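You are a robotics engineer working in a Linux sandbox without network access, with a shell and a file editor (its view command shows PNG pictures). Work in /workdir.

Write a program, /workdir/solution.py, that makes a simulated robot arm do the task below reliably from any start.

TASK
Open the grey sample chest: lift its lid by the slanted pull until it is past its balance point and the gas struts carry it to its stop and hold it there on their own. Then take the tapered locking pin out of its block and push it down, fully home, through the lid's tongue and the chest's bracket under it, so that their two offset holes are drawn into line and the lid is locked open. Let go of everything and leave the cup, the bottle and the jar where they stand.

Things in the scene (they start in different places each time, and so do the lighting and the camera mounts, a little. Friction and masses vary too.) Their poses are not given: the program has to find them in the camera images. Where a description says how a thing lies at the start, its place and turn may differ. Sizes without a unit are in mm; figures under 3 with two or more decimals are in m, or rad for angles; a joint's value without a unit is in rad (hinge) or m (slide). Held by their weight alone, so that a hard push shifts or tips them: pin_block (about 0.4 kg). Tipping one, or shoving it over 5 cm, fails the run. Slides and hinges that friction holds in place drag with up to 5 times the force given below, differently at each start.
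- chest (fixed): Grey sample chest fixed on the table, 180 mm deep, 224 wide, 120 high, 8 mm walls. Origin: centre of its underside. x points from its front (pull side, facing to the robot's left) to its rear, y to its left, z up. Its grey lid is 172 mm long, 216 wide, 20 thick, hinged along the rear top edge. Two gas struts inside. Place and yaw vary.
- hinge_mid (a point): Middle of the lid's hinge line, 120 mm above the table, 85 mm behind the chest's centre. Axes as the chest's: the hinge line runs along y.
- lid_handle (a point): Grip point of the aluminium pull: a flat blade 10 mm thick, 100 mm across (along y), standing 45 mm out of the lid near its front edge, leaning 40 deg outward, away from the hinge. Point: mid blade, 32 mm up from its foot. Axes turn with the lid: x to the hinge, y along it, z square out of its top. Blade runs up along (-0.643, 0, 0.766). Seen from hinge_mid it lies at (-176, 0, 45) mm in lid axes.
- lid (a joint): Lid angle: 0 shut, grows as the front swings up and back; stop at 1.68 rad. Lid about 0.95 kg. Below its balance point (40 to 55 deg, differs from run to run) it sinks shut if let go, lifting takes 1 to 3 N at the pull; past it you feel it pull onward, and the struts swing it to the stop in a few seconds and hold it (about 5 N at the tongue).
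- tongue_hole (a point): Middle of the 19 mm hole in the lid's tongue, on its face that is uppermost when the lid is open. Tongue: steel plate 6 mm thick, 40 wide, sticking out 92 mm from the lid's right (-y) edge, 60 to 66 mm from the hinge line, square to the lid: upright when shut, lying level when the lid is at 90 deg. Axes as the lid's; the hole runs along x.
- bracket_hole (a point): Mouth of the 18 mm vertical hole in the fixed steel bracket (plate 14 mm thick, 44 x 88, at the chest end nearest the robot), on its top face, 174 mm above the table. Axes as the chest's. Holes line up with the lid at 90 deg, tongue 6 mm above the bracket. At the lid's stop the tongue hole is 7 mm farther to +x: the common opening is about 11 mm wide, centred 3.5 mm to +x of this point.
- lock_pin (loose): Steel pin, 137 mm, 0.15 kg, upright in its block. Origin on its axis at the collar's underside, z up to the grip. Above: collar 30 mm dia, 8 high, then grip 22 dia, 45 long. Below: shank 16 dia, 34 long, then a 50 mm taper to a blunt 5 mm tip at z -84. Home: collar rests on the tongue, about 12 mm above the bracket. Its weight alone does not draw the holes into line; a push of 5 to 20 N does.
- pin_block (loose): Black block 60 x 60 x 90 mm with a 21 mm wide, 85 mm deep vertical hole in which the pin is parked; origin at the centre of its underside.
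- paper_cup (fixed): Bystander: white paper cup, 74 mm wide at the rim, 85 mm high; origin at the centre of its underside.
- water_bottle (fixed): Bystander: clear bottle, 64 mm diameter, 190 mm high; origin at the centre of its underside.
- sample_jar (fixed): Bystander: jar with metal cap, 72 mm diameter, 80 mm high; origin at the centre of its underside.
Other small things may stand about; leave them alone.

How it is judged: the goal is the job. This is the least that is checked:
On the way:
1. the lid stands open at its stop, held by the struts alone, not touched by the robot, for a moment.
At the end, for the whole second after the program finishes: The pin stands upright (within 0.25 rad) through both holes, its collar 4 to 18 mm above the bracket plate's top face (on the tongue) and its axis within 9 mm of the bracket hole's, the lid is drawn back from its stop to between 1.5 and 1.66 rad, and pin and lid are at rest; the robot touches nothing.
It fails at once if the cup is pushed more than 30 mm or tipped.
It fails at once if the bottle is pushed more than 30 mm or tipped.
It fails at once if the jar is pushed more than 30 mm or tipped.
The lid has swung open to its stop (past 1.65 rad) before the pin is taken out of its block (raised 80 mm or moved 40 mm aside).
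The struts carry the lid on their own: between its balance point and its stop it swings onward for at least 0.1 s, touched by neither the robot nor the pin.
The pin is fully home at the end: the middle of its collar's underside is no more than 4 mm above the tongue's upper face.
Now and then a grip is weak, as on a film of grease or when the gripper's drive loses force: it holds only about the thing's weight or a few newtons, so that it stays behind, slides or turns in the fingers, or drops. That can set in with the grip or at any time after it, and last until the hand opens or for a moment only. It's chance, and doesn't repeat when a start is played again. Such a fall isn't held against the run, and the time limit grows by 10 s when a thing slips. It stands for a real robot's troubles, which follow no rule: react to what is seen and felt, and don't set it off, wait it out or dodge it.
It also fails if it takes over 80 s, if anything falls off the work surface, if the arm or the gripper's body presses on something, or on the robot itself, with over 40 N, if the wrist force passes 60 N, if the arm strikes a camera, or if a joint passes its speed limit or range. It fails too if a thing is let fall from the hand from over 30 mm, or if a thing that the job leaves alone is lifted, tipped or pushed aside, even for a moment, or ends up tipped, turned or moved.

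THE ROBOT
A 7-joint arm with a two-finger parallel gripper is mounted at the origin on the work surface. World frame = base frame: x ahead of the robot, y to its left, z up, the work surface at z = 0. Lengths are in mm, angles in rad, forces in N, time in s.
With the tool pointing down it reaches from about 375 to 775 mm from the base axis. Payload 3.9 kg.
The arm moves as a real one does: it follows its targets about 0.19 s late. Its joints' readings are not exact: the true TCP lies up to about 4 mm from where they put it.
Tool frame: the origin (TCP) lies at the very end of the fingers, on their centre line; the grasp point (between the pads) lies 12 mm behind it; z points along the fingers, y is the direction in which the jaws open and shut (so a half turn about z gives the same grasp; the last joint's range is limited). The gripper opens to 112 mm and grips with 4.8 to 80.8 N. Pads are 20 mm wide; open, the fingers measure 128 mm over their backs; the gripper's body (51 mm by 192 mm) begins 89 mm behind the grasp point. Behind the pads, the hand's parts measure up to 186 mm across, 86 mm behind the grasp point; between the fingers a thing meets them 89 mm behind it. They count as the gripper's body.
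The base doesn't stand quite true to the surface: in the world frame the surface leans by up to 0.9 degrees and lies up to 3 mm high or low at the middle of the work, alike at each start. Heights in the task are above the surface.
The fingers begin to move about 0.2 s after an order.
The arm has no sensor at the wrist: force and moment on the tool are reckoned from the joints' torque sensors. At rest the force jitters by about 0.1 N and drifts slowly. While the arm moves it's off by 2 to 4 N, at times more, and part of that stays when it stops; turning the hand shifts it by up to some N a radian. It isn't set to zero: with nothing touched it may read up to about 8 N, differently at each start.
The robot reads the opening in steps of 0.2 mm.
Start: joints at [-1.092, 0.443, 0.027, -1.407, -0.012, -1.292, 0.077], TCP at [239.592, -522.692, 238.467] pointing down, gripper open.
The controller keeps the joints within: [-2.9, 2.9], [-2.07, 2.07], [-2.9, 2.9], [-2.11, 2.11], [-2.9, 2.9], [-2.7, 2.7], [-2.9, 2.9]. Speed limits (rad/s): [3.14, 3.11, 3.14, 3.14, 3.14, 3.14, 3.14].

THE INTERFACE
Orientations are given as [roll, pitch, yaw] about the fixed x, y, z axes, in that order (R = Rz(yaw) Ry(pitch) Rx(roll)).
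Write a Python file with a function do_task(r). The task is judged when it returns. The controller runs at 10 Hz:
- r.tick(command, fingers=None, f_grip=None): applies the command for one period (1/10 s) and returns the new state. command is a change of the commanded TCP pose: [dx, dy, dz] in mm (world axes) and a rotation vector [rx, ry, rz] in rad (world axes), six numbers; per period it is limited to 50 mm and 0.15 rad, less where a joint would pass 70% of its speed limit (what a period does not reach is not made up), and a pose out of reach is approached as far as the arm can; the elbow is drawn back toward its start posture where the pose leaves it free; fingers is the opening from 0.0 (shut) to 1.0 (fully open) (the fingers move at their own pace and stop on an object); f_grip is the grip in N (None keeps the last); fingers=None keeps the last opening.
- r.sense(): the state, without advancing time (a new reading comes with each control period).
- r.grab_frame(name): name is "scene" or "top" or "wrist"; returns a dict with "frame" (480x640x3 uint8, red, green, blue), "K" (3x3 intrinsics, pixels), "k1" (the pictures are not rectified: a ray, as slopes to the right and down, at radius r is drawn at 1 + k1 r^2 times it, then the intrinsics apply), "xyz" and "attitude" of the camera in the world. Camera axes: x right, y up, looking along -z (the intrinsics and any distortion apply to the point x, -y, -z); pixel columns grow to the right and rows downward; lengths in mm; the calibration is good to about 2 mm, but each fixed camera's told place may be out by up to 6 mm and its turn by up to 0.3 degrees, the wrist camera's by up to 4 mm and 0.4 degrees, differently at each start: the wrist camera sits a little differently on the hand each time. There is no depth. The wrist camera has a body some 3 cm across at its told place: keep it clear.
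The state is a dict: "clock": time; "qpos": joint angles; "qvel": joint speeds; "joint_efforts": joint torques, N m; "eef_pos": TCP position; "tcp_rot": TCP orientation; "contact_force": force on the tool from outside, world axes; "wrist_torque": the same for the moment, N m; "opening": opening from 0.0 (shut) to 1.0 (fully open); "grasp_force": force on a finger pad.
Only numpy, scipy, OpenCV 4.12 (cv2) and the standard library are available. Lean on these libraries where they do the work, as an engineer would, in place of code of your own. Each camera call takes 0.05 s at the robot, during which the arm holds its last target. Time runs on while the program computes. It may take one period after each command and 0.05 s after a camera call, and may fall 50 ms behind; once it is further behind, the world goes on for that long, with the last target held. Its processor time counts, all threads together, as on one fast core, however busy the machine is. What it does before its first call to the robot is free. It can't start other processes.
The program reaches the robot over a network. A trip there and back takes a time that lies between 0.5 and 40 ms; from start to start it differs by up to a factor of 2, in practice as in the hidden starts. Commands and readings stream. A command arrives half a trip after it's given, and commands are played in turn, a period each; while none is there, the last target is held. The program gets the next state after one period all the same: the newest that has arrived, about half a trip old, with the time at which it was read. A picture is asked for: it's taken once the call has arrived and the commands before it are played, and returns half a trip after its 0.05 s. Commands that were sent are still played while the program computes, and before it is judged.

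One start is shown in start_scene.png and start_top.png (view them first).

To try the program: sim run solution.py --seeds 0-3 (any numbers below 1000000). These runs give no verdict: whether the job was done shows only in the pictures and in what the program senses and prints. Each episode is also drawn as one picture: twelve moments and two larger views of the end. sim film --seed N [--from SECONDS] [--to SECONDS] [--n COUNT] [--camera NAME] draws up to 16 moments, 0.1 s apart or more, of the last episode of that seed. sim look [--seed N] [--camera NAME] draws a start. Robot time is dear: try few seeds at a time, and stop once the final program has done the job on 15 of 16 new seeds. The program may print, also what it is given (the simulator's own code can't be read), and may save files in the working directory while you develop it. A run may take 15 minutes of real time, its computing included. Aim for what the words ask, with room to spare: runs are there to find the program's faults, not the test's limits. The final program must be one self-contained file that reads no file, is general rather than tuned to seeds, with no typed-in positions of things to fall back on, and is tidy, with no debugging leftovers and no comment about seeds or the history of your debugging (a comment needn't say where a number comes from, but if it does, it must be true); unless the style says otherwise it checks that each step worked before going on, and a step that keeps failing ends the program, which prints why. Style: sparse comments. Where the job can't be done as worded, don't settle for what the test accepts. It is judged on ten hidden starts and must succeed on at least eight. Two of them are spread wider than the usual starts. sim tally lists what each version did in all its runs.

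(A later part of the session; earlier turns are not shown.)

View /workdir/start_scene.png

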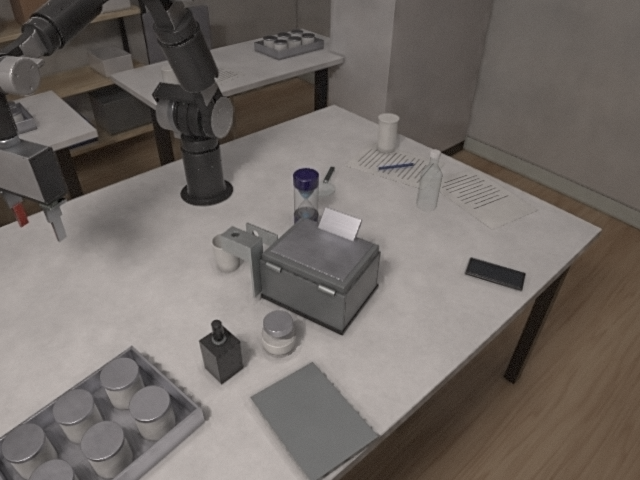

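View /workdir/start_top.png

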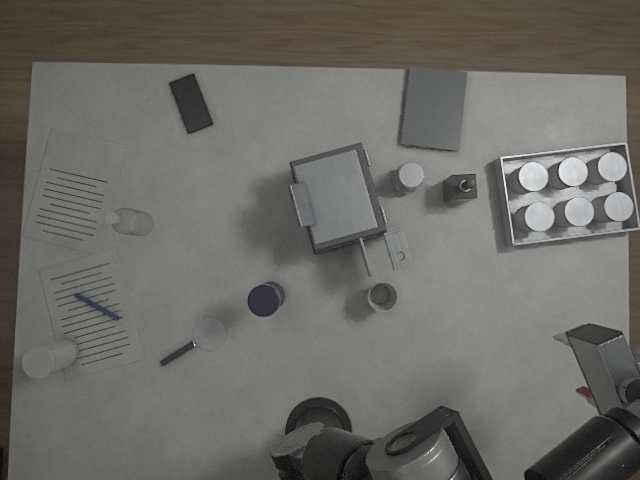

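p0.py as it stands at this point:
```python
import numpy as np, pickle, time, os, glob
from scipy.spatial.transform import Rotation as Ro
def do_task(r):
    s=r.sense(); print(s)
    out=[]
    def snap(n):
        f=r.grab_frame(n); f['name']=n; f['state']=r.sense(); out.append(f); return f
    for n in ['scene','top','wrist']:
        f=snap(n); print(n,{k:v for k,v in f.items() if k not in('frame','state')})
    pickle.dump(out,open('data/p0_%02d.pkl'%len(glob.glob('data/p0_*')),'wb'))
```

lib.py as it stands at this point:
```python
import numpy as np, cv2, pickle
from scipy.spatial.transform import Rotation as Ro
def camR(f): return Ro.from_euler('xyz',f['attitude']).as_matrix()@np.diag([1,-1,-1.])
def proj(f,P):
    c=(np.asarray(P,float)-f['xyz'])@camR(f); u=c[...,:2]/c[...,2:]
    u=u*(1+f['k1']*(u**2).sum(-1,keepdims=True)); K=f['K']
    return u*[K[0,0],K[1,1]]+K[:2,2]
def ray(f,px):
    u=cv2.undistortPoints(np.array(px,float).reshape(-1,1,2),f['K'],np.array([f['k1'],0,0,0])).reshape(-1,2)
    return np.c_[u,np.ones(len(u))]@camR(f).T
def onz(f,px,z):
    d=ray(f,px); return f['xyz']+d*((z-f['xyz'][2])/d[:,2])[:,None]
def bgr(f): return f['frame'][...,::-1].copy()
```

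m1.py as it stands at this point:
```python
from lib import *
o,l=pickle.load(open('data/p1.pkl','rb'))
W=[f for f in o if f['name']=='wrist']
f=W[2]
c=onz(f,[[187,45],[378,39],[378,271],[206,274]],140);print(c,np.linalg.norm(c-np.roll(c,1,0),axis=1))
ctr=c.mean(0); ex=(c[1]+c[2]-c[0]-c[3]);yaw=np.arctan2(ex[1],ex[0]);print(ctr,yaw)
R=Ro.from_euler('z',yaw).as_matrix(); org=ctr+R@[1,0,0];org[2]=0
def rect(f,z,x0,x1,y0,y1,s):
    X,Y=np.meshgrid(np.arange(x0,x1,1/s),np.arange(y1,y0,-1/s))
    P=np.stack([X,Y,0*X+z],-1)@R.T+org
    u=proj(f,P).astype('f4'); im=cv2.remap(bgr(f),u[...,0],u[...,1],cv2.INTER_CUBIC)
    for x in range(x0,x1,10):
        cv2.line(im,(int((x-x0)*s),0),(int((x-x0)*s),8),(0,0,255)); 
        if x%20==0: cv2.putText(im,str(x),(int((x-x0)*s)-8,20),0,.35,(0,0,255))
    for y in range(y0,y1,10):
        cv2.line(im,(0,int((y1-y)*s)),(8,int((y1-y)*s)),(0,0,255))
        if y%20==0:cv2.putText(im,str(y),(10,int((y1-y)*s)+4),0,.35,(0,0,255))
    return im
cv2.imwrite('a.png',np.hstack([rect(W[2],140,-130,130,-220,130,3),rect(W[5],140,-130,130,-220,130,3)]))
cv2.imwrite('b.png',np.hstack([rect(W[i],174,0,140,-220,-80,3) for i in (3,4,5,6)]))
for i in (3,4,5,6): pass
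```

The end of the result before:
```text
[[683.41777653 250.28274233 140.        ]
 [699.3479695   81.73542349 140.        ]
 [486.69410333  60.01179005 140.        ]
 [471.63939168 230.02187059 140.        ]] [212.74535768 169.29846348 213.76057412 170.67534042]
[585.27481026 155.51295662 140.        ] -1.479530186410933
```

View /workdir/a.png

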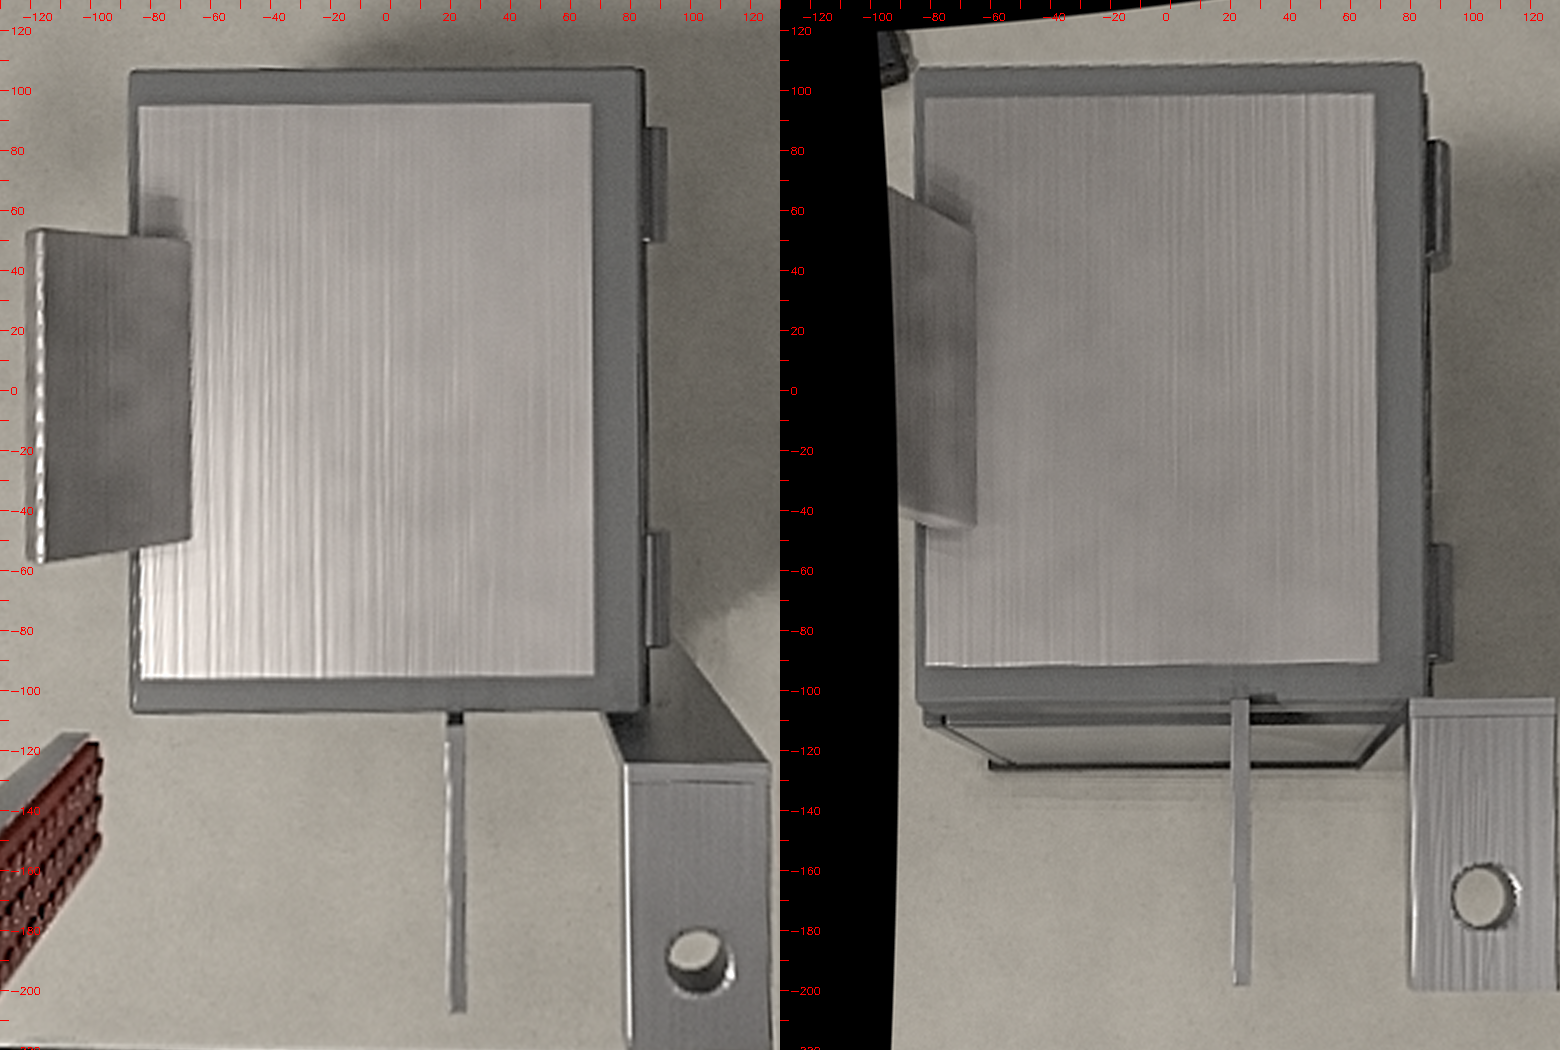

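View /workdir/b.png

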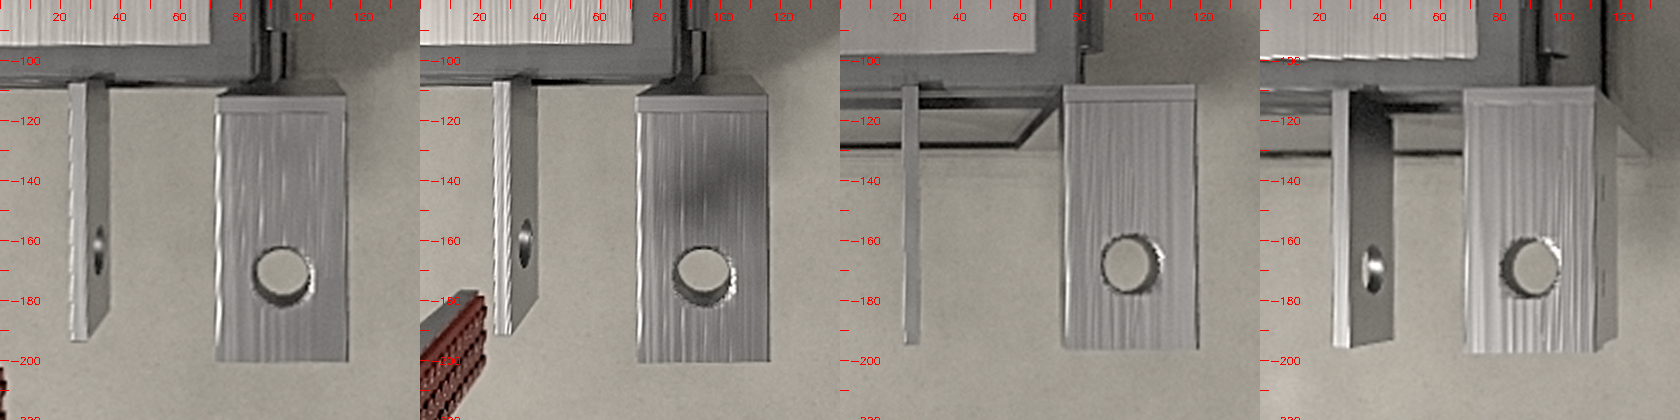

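```bash
cd /workdir; sed -i 's/; print(s)//; s/; print(n,.*$//' p0.py; sim run p0.py --seeds 1-19 | grep -c ran; ls data; python3 -c "
from lib import *
import glob
I=[bgr(pickle.load(open(p,'rb'))[1])[60:360,100:560] for p in sorted(glob.glob('data/p0_*'))]
cv2.imwrite('a.png',np.vstack([np.hstack(I[i:i+4]) for i in range(0,20,4)]))
for p in sorted(glob.glob('data/p0_*'))[:6]:
  f=pickle.load(open(p,'rb'))[2];s=f['state'];R=Ro.from_euler('xyz',s['tcp_rot']).as_matrix()
  print((R.T@(f['xyz']-s['eef_pos'])).round(1),Ro.from_matrix(R.T@camR(f)).as_euler('xyz').round(3),f['K'][0,0],f['K'][:2,2],f['k1'])
"
```

View /workdir/a.png

```text
19
p0_00.pkl
p0_01.pkl
p0_02.pkl
p0_03.pkl
p0_04.pkl
p0_05.pkl
p0_06.pkl
p0_07.pkl
p0_08.pkl
p0_09.pkl
p0_10.pkl
p0_11.pkl
p0_12.pkl
p0_13.pkl
p0_14.pkl
p0_15.pkl
p0_16.pkl
p0_17.pkl
p0_18.pkl
p0_19.pkl
p1.pkl
[  73.4    2.8 -192.2] [-2.42e-01  1.00e-03  1.57e+00] 406.3839645655432 [314.81216716 243.74554483] -0.0776346274026504
[  73.4    2.8 -192.2] [-2.42e-01  1.00e-03  1.57e+00] 406.3839645655432 [314.81216716 243.74554483] -0.0776346274026504
[  73.5    2.8 -192.2] [-2.42e-01  1.00e-03  1.57e+00] 406.3839645655432 [314.81216716 243.74554483] -0.0776346274026504
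[  73.4    2.8 -192.2] [-2.42e-01  1.00e-03  1.57e+00] 406.3839645655432 [314.81216716 243.74554483] -0.0776346274026504
[  73.4    2.8 -192.2] [-2.42e-01  1.00e-03  1.57e+00] 406.3839645655432 [314.81216716 243.74554483] -0.0776346274026504
[  73.4    2.8 -192.2] [-2.42e-01  1.00e-03  1.57e+00] 406.3839645655432 [314.81216716 243.74554483] -0.0776346274026504
```

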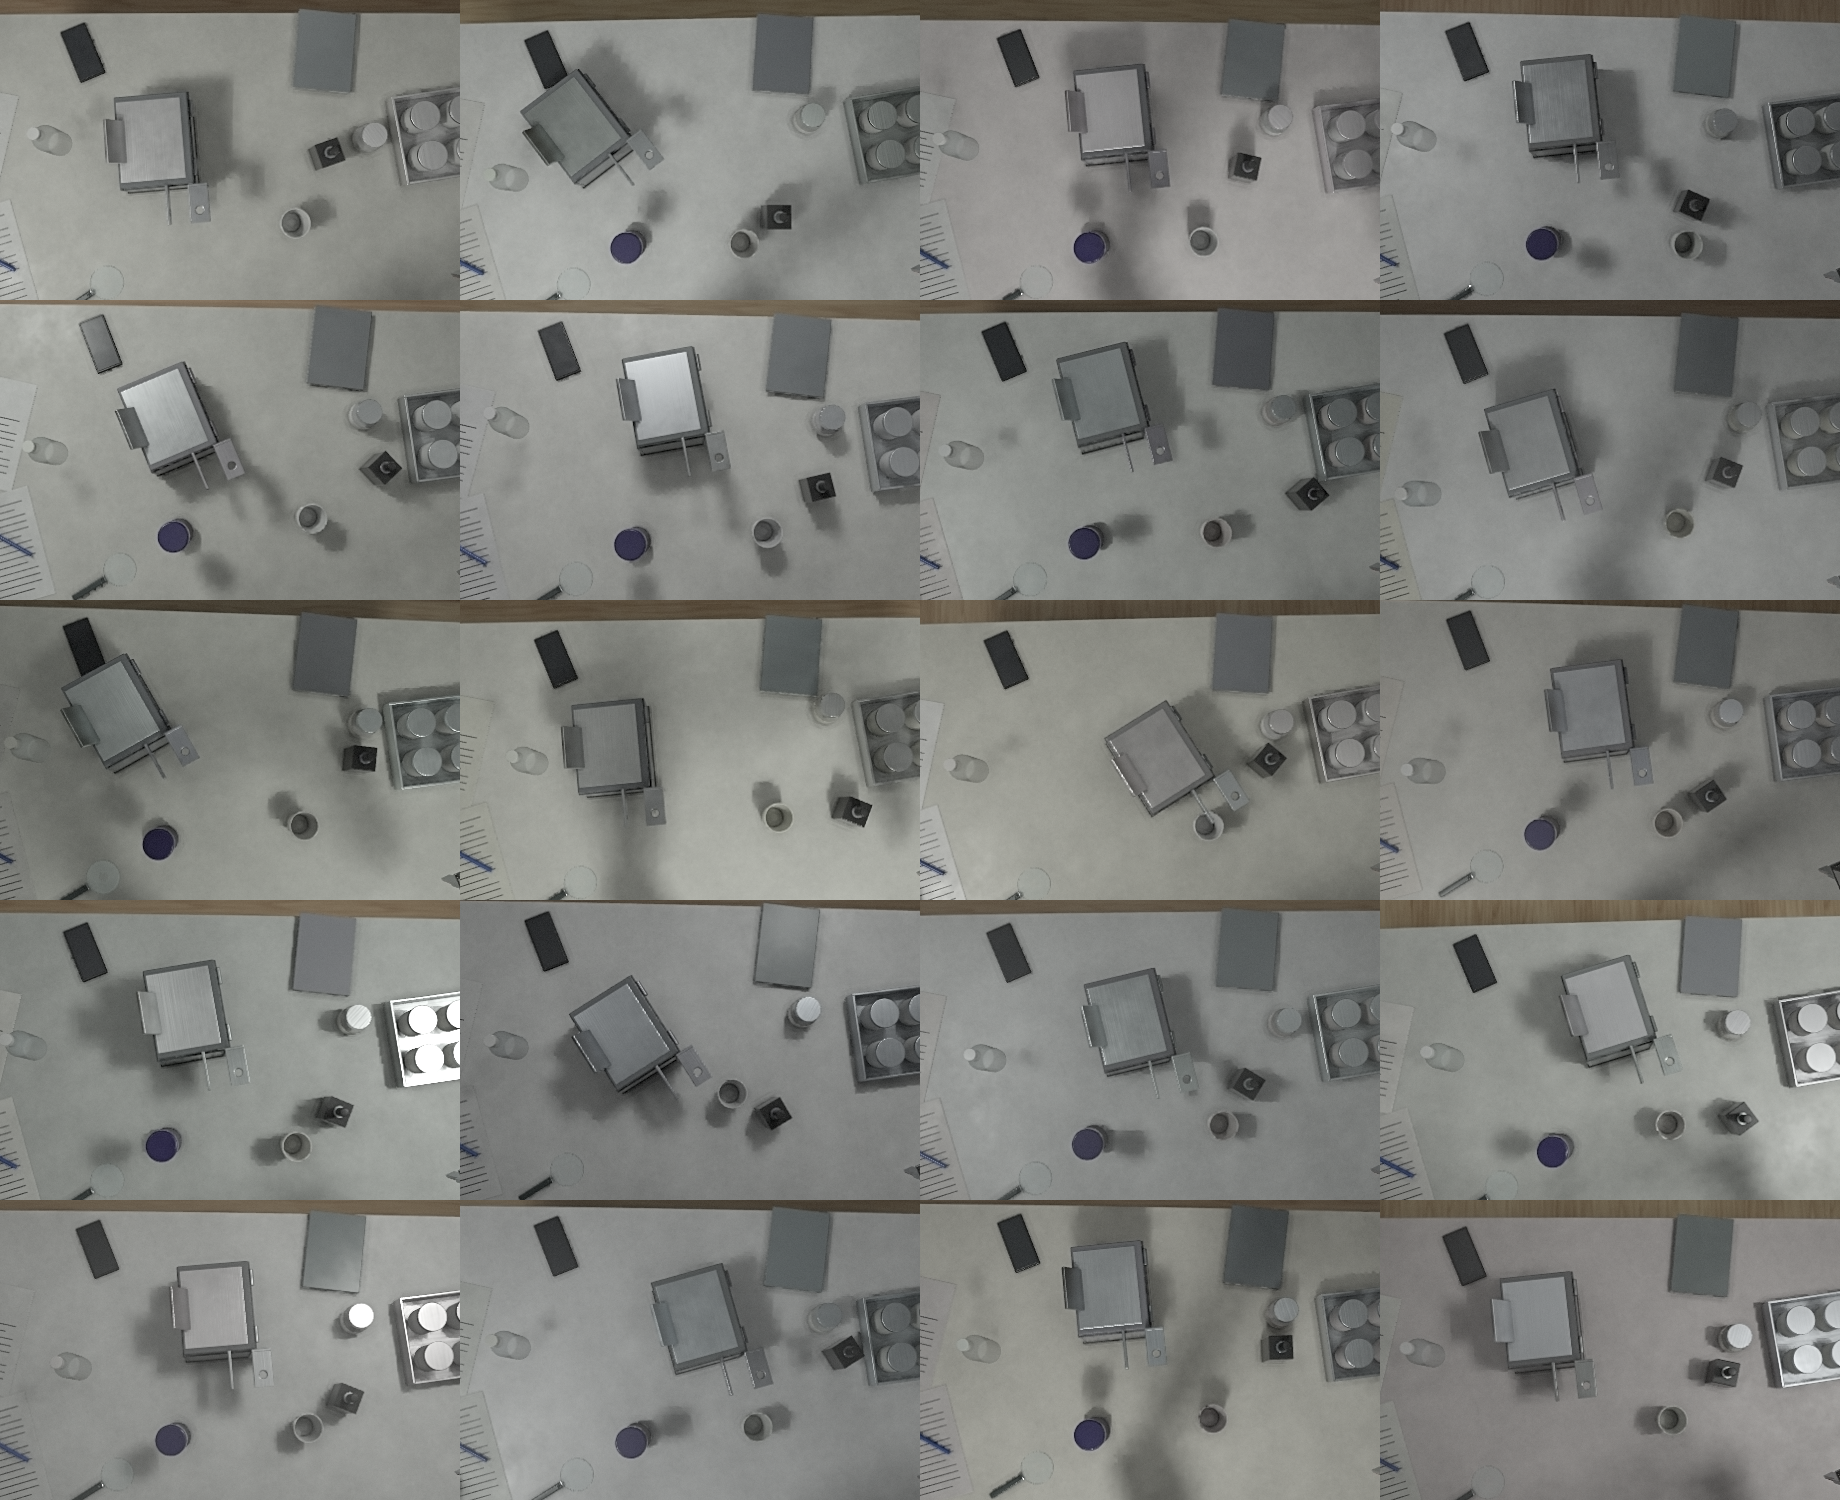

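```bash
cd /workdir; cat > vis.py <<'E'
import cv2
import numpy as np
from scipy.ndimage import map_coordinates
from scipy.optimize import least_squares
from scipy.spatial.transform import Rotation

cv2.setNumThreads(1)

HAND_ROW = 365
WORK_AREA = (250, 900, -600, 550)

def rot(axis, angle):
    return Rotation.from_euler(axis, angle).as_matrix()

def place(pose, points):
    """Points of a thing with pose (x, y, z, yaw), in the world."""
    return np.asarray(points, float) @ rot("z", pose[3]).T + pose[:3]

def line(a, b, step=5.0):
    a, b = np.array(a, float), np.array(b, float)
    length = np.linalg.norm(b - a)
    n = max(2, int(length / step))
    points = a + np.outer((np.arange(n) + 0.5) / n, b - a)
    return np.stack([points, np.tile((b - a) / length, (n, 1))], 1)

def rectangle(x0, x1, y0, y1, z, step=5.0):
    corners = [(x0, y0, z), (x1, y0, z), (x1, y1, z), (x0, y1, z)]
    return np.vstack([line(corners[i - 1], corners[i], step) for i in range(4)])

def circle(x, y, z, radius, n=24):
    a = np.arange(n) * 2 * np.pi / n
    c, s, o = np.cos(a), np.sin(a), np.zeros(n)
    return np.stack([np.c_[x + radius * c, y + radius * s, z + o], np.c_[-s, c, o]], 1)

LID_EDGES = np.vstack([
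    line((-87, -108, 140), (85, -108, 140)), line((85, -108, 140), (85, 108, 140)), line((85, 108, 140), (-87, 108, 140)),
    line((-87, 108, 140), (-87, 58, 140)), line((-87, -58, 140), (-87, -108, 140)),
    line((-84, -97, 140), (68, -97, 140)), line((68, -97, 140), (68, 97, 140)), line((68, 97, 140), (-84, 97, 140)),
    line((-65, 50, 140), (-65, -50, 140))])
BRACKET_EDGES = np.vstack([line((73,-112,174),(73,-200,174),3),line((73,-200,174),(117,-200,174),3),line((117,-200,174),(117,-112,174),3)])
CHEST_EDGES = np.vstack([LID_EDGES, BRACKET_EDGES, circle(95,-172,174,10,12)])
BLOCK_EDGES = rectangle(-30, 30, -30, 30, 90, 4)

class View:
    def __init__(self, shot):
        self.rgb = shot["frame"]
        self.grey = cv2.cvtColor(self.rgb, cv2.COLOR_RGB2GRAY).astype(np.float32)
        self.K, self.k1 = np.array(shot["K"]), shot["k1"]
        self.pos = np.array(shot["xyz"])
        self.R = Rotation.from_euler("xyz", shot["attitude"]).as_matrix() @ np.diag([1.0, -1.0, -1.0])

    def project(self, points):
        c = (np.asarray(points, float) - self.pos) @ self.R
        u = c[..., :2] / c[..., 2:]
        u = u * (1 + self.k1 * np.minimum((u * u).sum(-1, keepdims=True), 2.0))
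        return u * np.diag(self.K)[:2] + self.K[:2, 2]

    def on_level(self, pixel, z):
        u = cv2.undistortPoints(np.array([[pixel]], float), self.K, np.array([self.k1, 0, 0, 0])).ravel()
        ray = self.R @ [*u, 1]
        return self.pos + ray * (z - self.pos[2]) / ray[2]

    def sample(self, points, image=None):
        px = self.project(points).astype(np.float32)
        return cv2.remap(self.grey if image is None else image, px[..., 0], px[..., 1], cv2.INTER_LINEAR, borderMode=cv2.BORDER_REPLICATE)

def grid(area, step, z):
    x, y = np.meshgrid(np.arange(area[0], area[1], step), np.arange(area[2], area[3], step))
    return np.stack([x, y, np.full(x.shape, z)], -1).astype(float)

def edge_scores(view, edges, yaws, area, step):
    """Agreement of level edges with the picture's, for each yaw and each place on a grid."""
    fields = {}
    for z in np.unique(edges[:, 0, 2]):
        flat = np.log(view.sample(grid(area, step, z)) + 20)
        g = cv2.Sobel(flat, -1, 1, 0) + 1j * cv2.Sobel(flat, -1, 0, 1)
        f = -g * g / (np.abs(g) ** 2 + 0.2 ** 2)
        fields[z] = [cv2.GaussianBlur(c.astype(np.float32), (0, 0), 0.7) for c in (f.real, f.imag)]
    half = int(np.linalg.norm(edges[:, 0, :2], axis=1).max() / step) + 2
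    scores = []
    for yaw in yaws:
        e = edges @ rot("z", yaw).T
        cell = np.rint(e[:, 0, :2] / step).astype(int) + half
        twice = 2 * np.arctan2(e[:, 1, 1], e[:, 1, 0])
        total = 0
        for z, field in fields.items():
            on = edges[:, 0, 2] == z
            for channel, weight in zip(field, (np.cos(twice), np.sin(twice))):
                kernel = np.zeros((2 * half + 1,) * 2, np.float32)
                np.add.at(kernel, (cell[on, 1], cell[on, 0]), weight[on])
                total = total + cv2.filter2D(channel, -1, kernel, borderType=cv2.BORDER_CONSTANT)
        scores.append(total / len(edges))
    return np.array(scores)

def peaks(scores, yaws, area, step, count):
    best, found = scores.max(0), []
    for _ in range(count):
        row, col = np.unravel_index(best.argmax(), best.shape)
        found.append((np.array([area[0] + col * step, area[2] + row * step, 0, yaws[scores[:, row, col].argmax()]]), float(best[row, col])))
        cv2.circle(best, (int(col), int(row)), int(50 / step), -9.0, -1)
    return found
E
cat > t1.py <<'E'
from vis import *
import pickle,glob,time
from scipy.ndimage import maximum_filter
I=[]
for p in sorted(glob.glob('data/p0_*')):
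    o=pickle.load(open(p,'rb')); sc,top=View(o[0]),View(o[1])
    t=time.process_time()
    yaws=np.radians(np.arange(-150,-14,2.5))
    c=peaks(edge_scores(top,CHEST_EDGES,yaws,WORK_AREA,3),yaws,WORK_AREA,3,2)
    t1=time.process_time()-t
    yaws=np.radians(np.arange(0,90,7.5))
    S=edge_scores(top,BLOCK_EDGES,yaws,WORK_AREA,3)
    S2=maximum_filter(edge_scores(sc,BLOCK_EDGES,yaws,WORK_AREA,3),(1,9,9))
    D=0
    for v in (top,sc):
        L=np.log(v.sample(grid(WORK_AREA,3,75))+10)
        D=D+np.minimum(cv2.blur(L,(61,61))-cv2.blur(L,(15,15)),.6)
    b=peaks(S+.5*S2+.5*D,yaws,WORK_AREA,3,2)
    print(p[-6:-4],c[0][0].round(2),round(c[0][1],2),round(c[1][1],2),'|',b[0][0].round(2),round(b[0][1],2),round(b[1][1],2),b[1][0].round(0),round(t1,2),round(time.process_time()-t,2))
    im=top.rgb[...,::-1].copy()
    for E,q in((CHEST_EDGES,c[0][0]),(BLOCK_EDGES,b[0][0])):
        for u in top.project(place(q,E[:,0])): im[int(u[1]+.5),int(u[0]+.5)]=(0,0,255)
    I.append(im[60:360,100:560])
cv2.imwrite('a.png',np.vstack([np.hstack(I[i:i+4]) for i in range(0,20,4)]))
E
python3 t1.py
```

View /workdir/a.png

```text
00 [595.   153.     0.    -1.48] 0.65 0.26 | [ 5.65e+02 -2.70e+02  0.00e+00  3.90e-01] 1.5 1.0 [ 394. -180.    0.    1.] 1.89 2.2
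01 [628.   261.     0.    -0.92] 0.56 0.27 | [ 400. -228.    0.    0.] 1.48 1.05 [ 337. -138.    0.    1.] 1.25 1.44
02 [664.    87.     0.    -1.44] 0.66 0.28 | [ 538.   -246.      0.      1.31] 1.64 1.15 [ 349. -138.    0.    1.] 1.76 1.99
03 [688.    99.     0.    -1.44] 0.66 0.33 | [ 442.   -237.      0.      1.18] 1.66 1.13 [577.  33.   0.   0.] 1.42 1.61
04 [628.   156.     0.    -1.13] 0.71 0.31 | [ 520.   -384.      0.      0.79] 1.65 0.93 [ 391. -198.    0.    1.] 1.12 1.31
05 [691.    63.     0.    -1.35] 0.72 0.28 | [ 4.87e+02 -3.21e+02  0.00e+00  2.60e-01] 1.68 0.89 [574. -15.   0.   0.] 1.15 1.34
06 [691.    90.     0.    -1.31] 0.62 0.31 | [ 448.   -423.      0.      0.65] 1.7 1.22 [ 355. -180.    0.    1.] 1.15 1.34
07 [586.   159.     0.    -1.27] 0.59 0.26 | [ 526.   -318.      0.      1.18] 1.58 1.13 [ 394. -198.    0.    1.] 1.44 1.63
08 [655.   243.     0.    -1.05] 0.57 0.28 | [ 559.   -366.      0.      1.44] 1.61 1.22 [ 388. -219.    0.    1.] 1.1 1.3
09 [577.   186.     0.    -1.48] 0.69 0.3 | [ 415.   -417.      0.      1.18] 1.65 1.28 [ 397. -222.    0.    1.] 1.13 1.32
10 [559.   -42.     0.    -1.05] 0.58 0.28 | [ 550.   -318.      0.      0.92] 1.59 0.8 [781. 324.   0.   0.] 1.16 1.35
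11 [646.   21.    0.   -1.4] 0.6 0.25 | [ 442.   -282.      0.      0.65] 1.39 1.06 [ 367. -174.    0.    1.] 1.11 1.3
12 [664.   81.    0.   -1.4] 0.62 0.32 | [ 421.   -288.      0.      1.18] 1.5 0.79 [334. 150.   0.   1.] 1.1 1.3
13 [586. 135.   0.  -1.] 0.65 0.3 | [ 397.   -234.      0.      0.52] 1.58 0.84 [ 448. -126.    0.    1.] 1.15 1.35
14 [640.    36.     0.    -1.35] 0.61 0.3 | [ 484.   -258.      0.      1.05] 1.59 0.98 [ 379. -189.    0.    1.] 1.15 1.33
15 [682.    -9.     0.    -1.31] 0.58 0.34 | [ 406.   -327.      0.      0.52] 1.4 0.98 [ 397. -156.    0.    0.] 1.08 1.27
16 [658.    33.     0.    -1.48] 0.66 0.34 | [ 445.   -294.      0.      1.18] 1.59 0.88 [544. -27.   0.   0.] 1.13 1.32
17 [631.   -15.     0.    -1.27] 0.63 0.28 | [ 5.59e+02 -3.81e+02  0.00e+00  5.20e-01] 1.48 1.13 [ 370. -162.    0.    1.] 1.19 1.39
18 [694.    99.     0.    -1.44] 0.59 0.27 | [ 565. -324.    0.    0.] 1.57 1.19 [ 382. -159.    0.    1.] 1.13 1.32
19 [652.   144.     0.    -1.48] 0.59 0.3 | [ 526.   -312.      0.      1.31] 1.46 0.9 [ 409. -180.    0.    0.] 1.11 1.29
```

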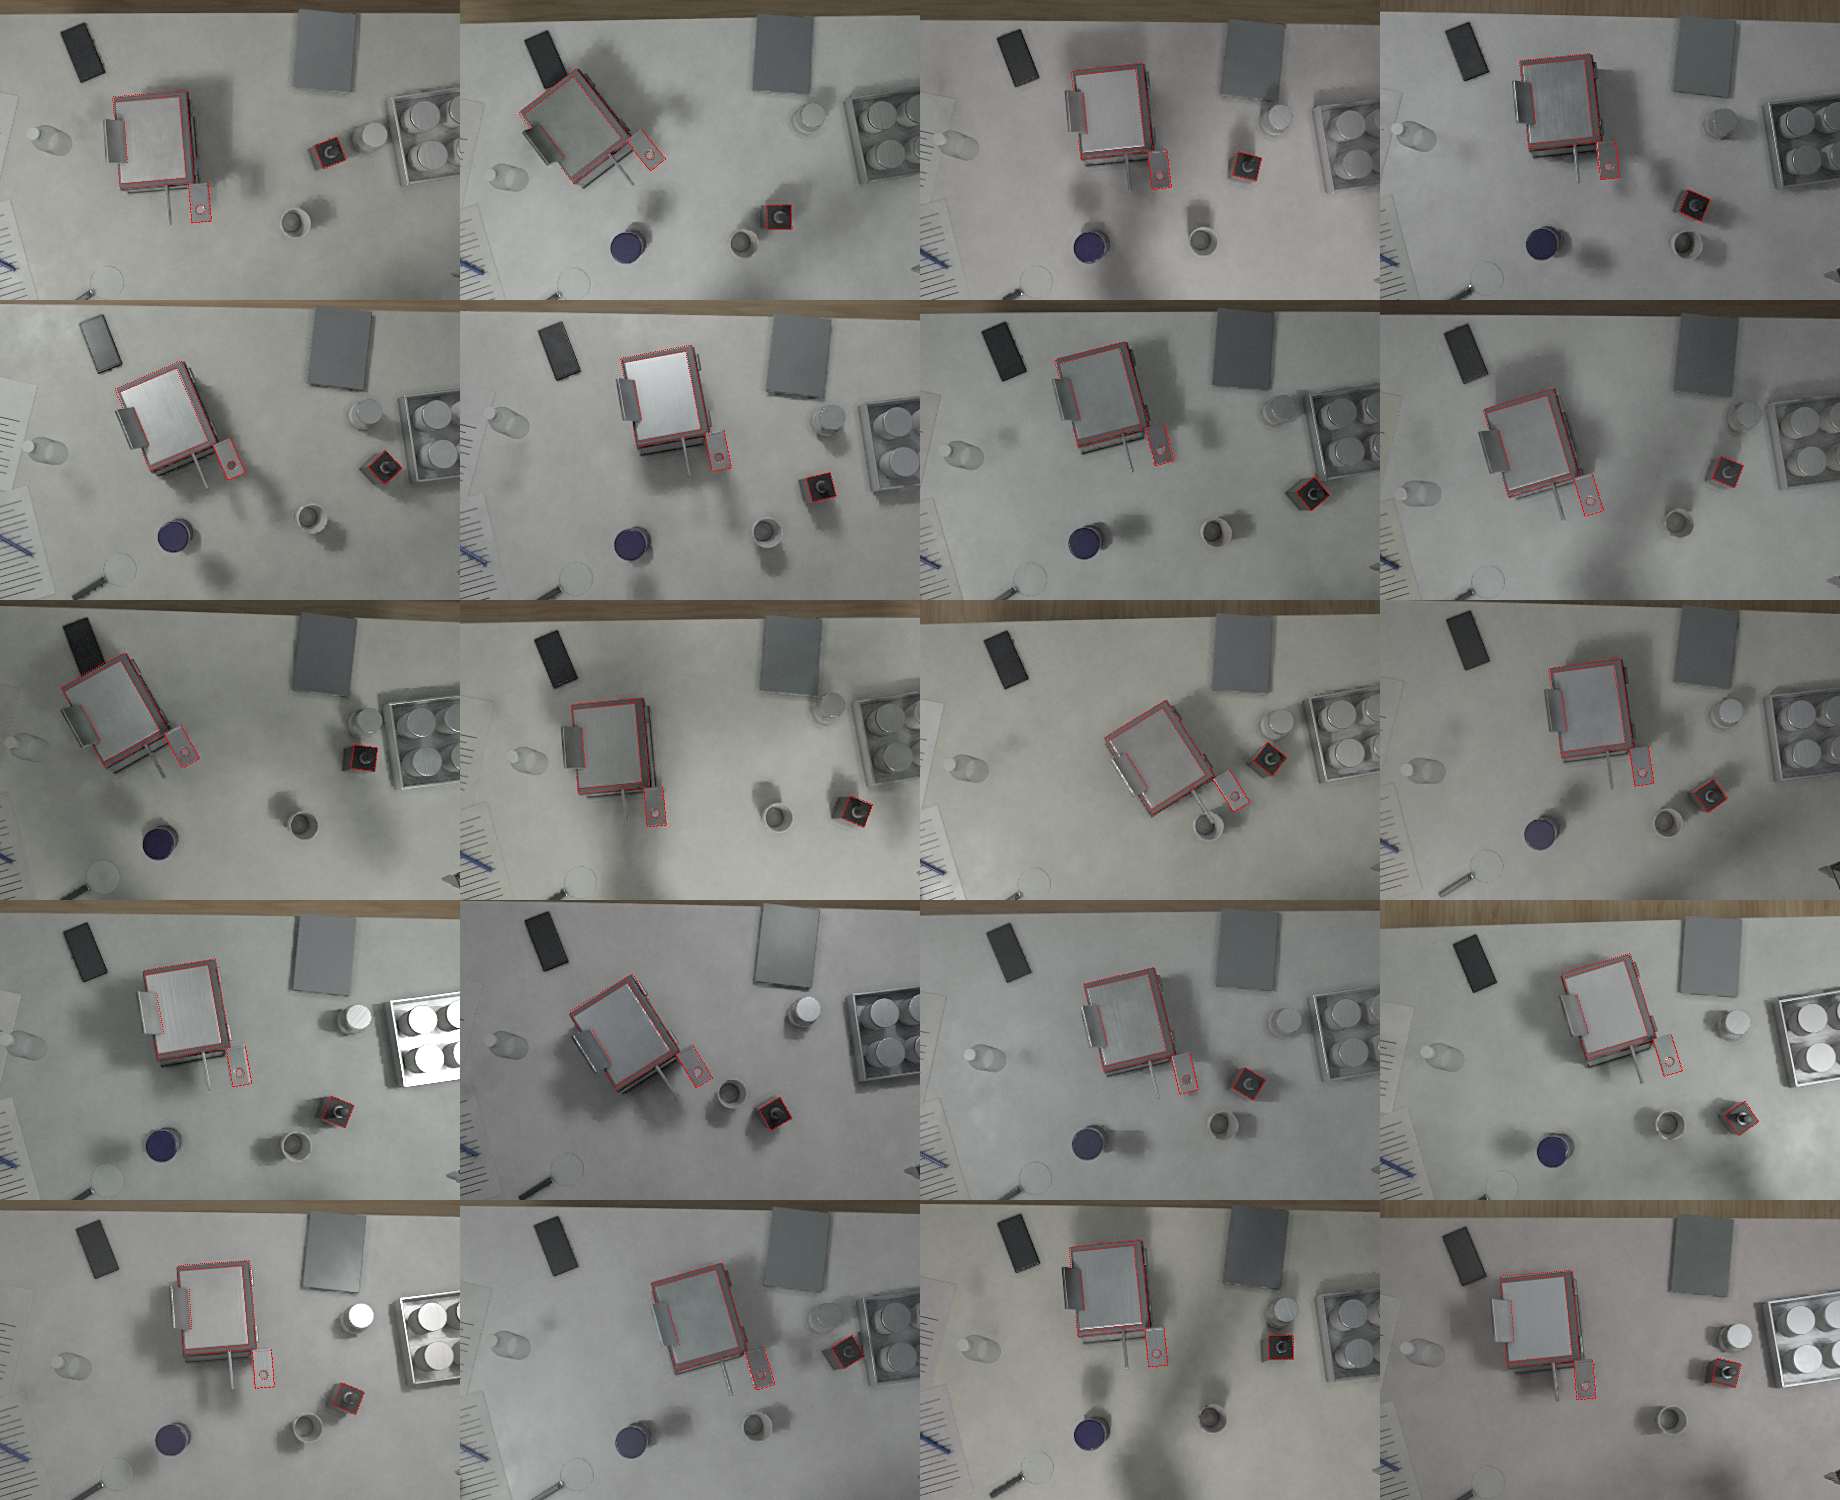

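```bash
cd /workdir; cat > fk.py <<'E'
from lib import *
from scipy.optimize import least_squares
def fk(q,L):
    R=np.eye(3);p=np.zeros(3)
    for i,(ax,s) in enumerate(zip('zyzyzyz',(1,1,1,-1,1,-1,1))):
        R=R@Ro.from_euler(ax,s*q[i]).as_matrix()
        if i%2==0: p=p+R@[0,0,L[i//2]]
    return p,R
if __name__=='__main__':
    o,l=pickle.load(open('data/p1.pkl','rb'))
    s=least_squares(lambda L:np.concatenate([fk(s['qpos'],L)[0]-s['eef_pos'] for s in l]),[300,400,400,300]);print(s.x,np.abs(s.fun).max())
    print(fk(l[0]['qpos'],s.x)[1].round(2),Ro.from_euler('xyz',l[0]['tcp_rot']).as_matrix().round(2))
E
python3 fk.py
cat >> vis.py <<'E'

def fit_edges(view, model, guess, spread, reaches=(6, 4, 2.5, 2.5), usable=None):
    """Adjusts the parameters of model() until its edges lie on the picture's."""
    guess, spread = np.array(guess, float), np.array(spread, float)
    image = cv2.GaussianBlur(np.log(view.grey + 20), (0, 0), 0.7)
    params = guess
    for reach in reaches:
        edges = model(params)
        px = view.project(edges[:, 0])
        along = view.project(edges[:, 0] + edges[:, 1]) - px
        along /= np.linalg.norm(along, axis=1, keepdims=True)
        normal = along[:, ::-1] * [1, -1]
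        shifts = np.arange(-reach - 1, reach + 1.01, 0.25)
        at = px[:, None, None] + shifts[:, None, None] * normal[:, None, None] + np.array([-1, 0, 1])[:, None] * along[:, None, None]
        profile = map_coordinates(image, [at[..., 1], at[..., 0]], order=1, mode="nearest").mean(-1)
        slope, shifts = np.abs(profile[:, 8:] - profile[:, :-8]), shifts[4:-4]
        pick = (slope * np.exp(-0.5 * (shifts / reach) ** 2)).argmax(1)
        seen = (px > 4).all(1) & (px < [635, HAND_ROW]).all(1)
        if usable is not None: seen &= usable(px)
        weight = np.clip(slope[np.arange(len(px)), pick] / 0.12, 0, 1) * seen
        target = px + shifts[pick, None] * normal
        def miss(p):
            return ((view.project(model(p)[:, 0]) - target) * normal).sum(1)
        params = least_squares(lambda p: np.r_[miss(p) * weight, (p - guess) / spread], params, loss="cauchy", f_scale=reach / 4, x_scale=spread, max_nfev=8).x
    good = (np.abs(miss(params)) < 1.2) & (weight > 0.4)
    return params, good.sum() / max(seen.sum(), len(seen) / 2)

def placed(edges):
    return lambda pose: edges @ rot("z", pose[3]).T + np.array([pose[:3], (0, 0, 0)])

def locate(view, edges, guess, radius, turns, spread=(20,20,4,.2)):
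    size = np.linalg.norm(edges[:, 0, :2], axis=1).max() + radius
    area = (guess[0] - size, guess[0] + size, guess[1] - size, guess[1] + size)
    step = 1.5
    yaws = guess[3] + np.array(turns)
    scores = edge_scores(view, edges + [(0,0,guess[2]),(0,0,0)], yaws, area, step)
    scores[:, np.linalg.norm(grid(area, step, 0)[..., :2] - guess[:2], axis=-1) > radius] = -1
    pose = peaks(scores, yaws, area, step, 1)[0][0]
    pose[2] = guess[2]
    return fit_edges(view, placed(edges), pose, spread, (4,2.5,2.5))
E
cat > t2.py <<'E'
from vis import *
import pickle,time
o,l=pickle.load(open('data/p1.pkl','rb'))
W=[View(f) for f in o if f['name']=='wrist']
I=[]
for i,v in enumerate(W[:8]):
    t=time.process_time()
    if i<2: E=BLOCK_EDGES;g=np.array([565,-270,0,.39])
    else: E=CHEST_EDGES;g=np.array([595,153,0,-1.48])
    p,q=locate(v,E,g,30,[-.04,-.02,0,.02,.04]); print(i,p.round(3),round(q,2),place(p,[95,-172,174]).round(1),time.process_time()-t)
    im=v.rgb[...,::-1].copy()
    for u in v.project(place(p,E[:,0])): cv2.circle(im,(int(u[0]+.5),int(u[1]+.5)),1,(0,0,255),-1)
    I.append(im[:380])
    if i<2:
        for r,z in((15,98),(11,143)):
            print(fit_edges(v,placed(circle(0,0,z,r)),p,[5,5,.01,.01],(3,2)))
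cv2.imwrite('a.png',np.vstack([np.hstack(I[i:i+3]) for i in (0,3)]))
cv2.imwrite('b.png',np.hstack([cv2.resize(W[0].rgb[150:260,260:370,::-1],None,fx=6,fy=6,interpolation=cv2.INTER_CUBIC),cv2.resize(W[1].rgb[195:305,265:375,::-1],None,fx=6,fy=6,interpolation=cv2.INTER_CUBIC)]))
E
python3 t2.py
```

View /workdir/a.png

View /workdir/b.png

```text
[307.51906584 551.12608126 367.76158898 468.92654719] 42.87072408254931
[[-0.42  0.91 -0.  ]
 [ 0.91  0.42  0.  ]
 [ 0.    0.   -1.  ]] [[ 0.42 -0.91 -0.  ]
 [-0.91 -0.42  0.  ]
 [-0.   -0.   -1.  ]]
0 [ 5.60793e+02 -2.68340e+02  3.12200e+00  3.41000e-01] 1.0 [ 707.8 -398.7  177.1] 0.02395698099999999
(array([ 5.60394129e+02, -2.68476536e+02,  3.12235790e+00,  3.40579432e-01]), np.float64(0.9583333333333334))
(array([ 5.61413555e+02, -2.67627297e+02,  3.12234711e+00,  3.40579531e-01]), np.float64(0.7916666666666666))
1 [ 5.61344e+02 -2.69005e+02  4.26600e+00  3.40000e-01] 1.0 [ 708.2 -399.5  178.3] 0.02070243599999988
(array([ 5.60771739e+02, -2.69082314e+02,  4.26629816e+00,  3.39749165e-01]), np.float64(0.8333333333333334))
(array([ 5.62731750e+02, -2.68708833e+02,  4.26630874e+00,  3.39749585e-01]), np.float64(0.625))
2 [585.188 154.672  -2.55   -1.466] 0.81 [424.1  42.2 171.4] 0.303962085
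3 [586.672 155.383   5.245  -1.48 ] 0.77 [424.   45.1 179.2] 0.30552014900000013
4 [587.061 155.123   4.76   -1.48 ] 0.78 [424.4  44.9 178.8] 0.31374439799999987
5 [587.121 154.052  -1.054  -1.473] 0.76 [425.3  42.6 172.9] 0.2887478080000001
6 [589.749 163.048  -3.485  -1.471] 0.83 [428.1  51.4 170.5] 0.2872950140000001
7 [585.627 154.543  -1.939  -1.469] 0.66 [424.2  42.6 172.1] 0.28000275499999994
```

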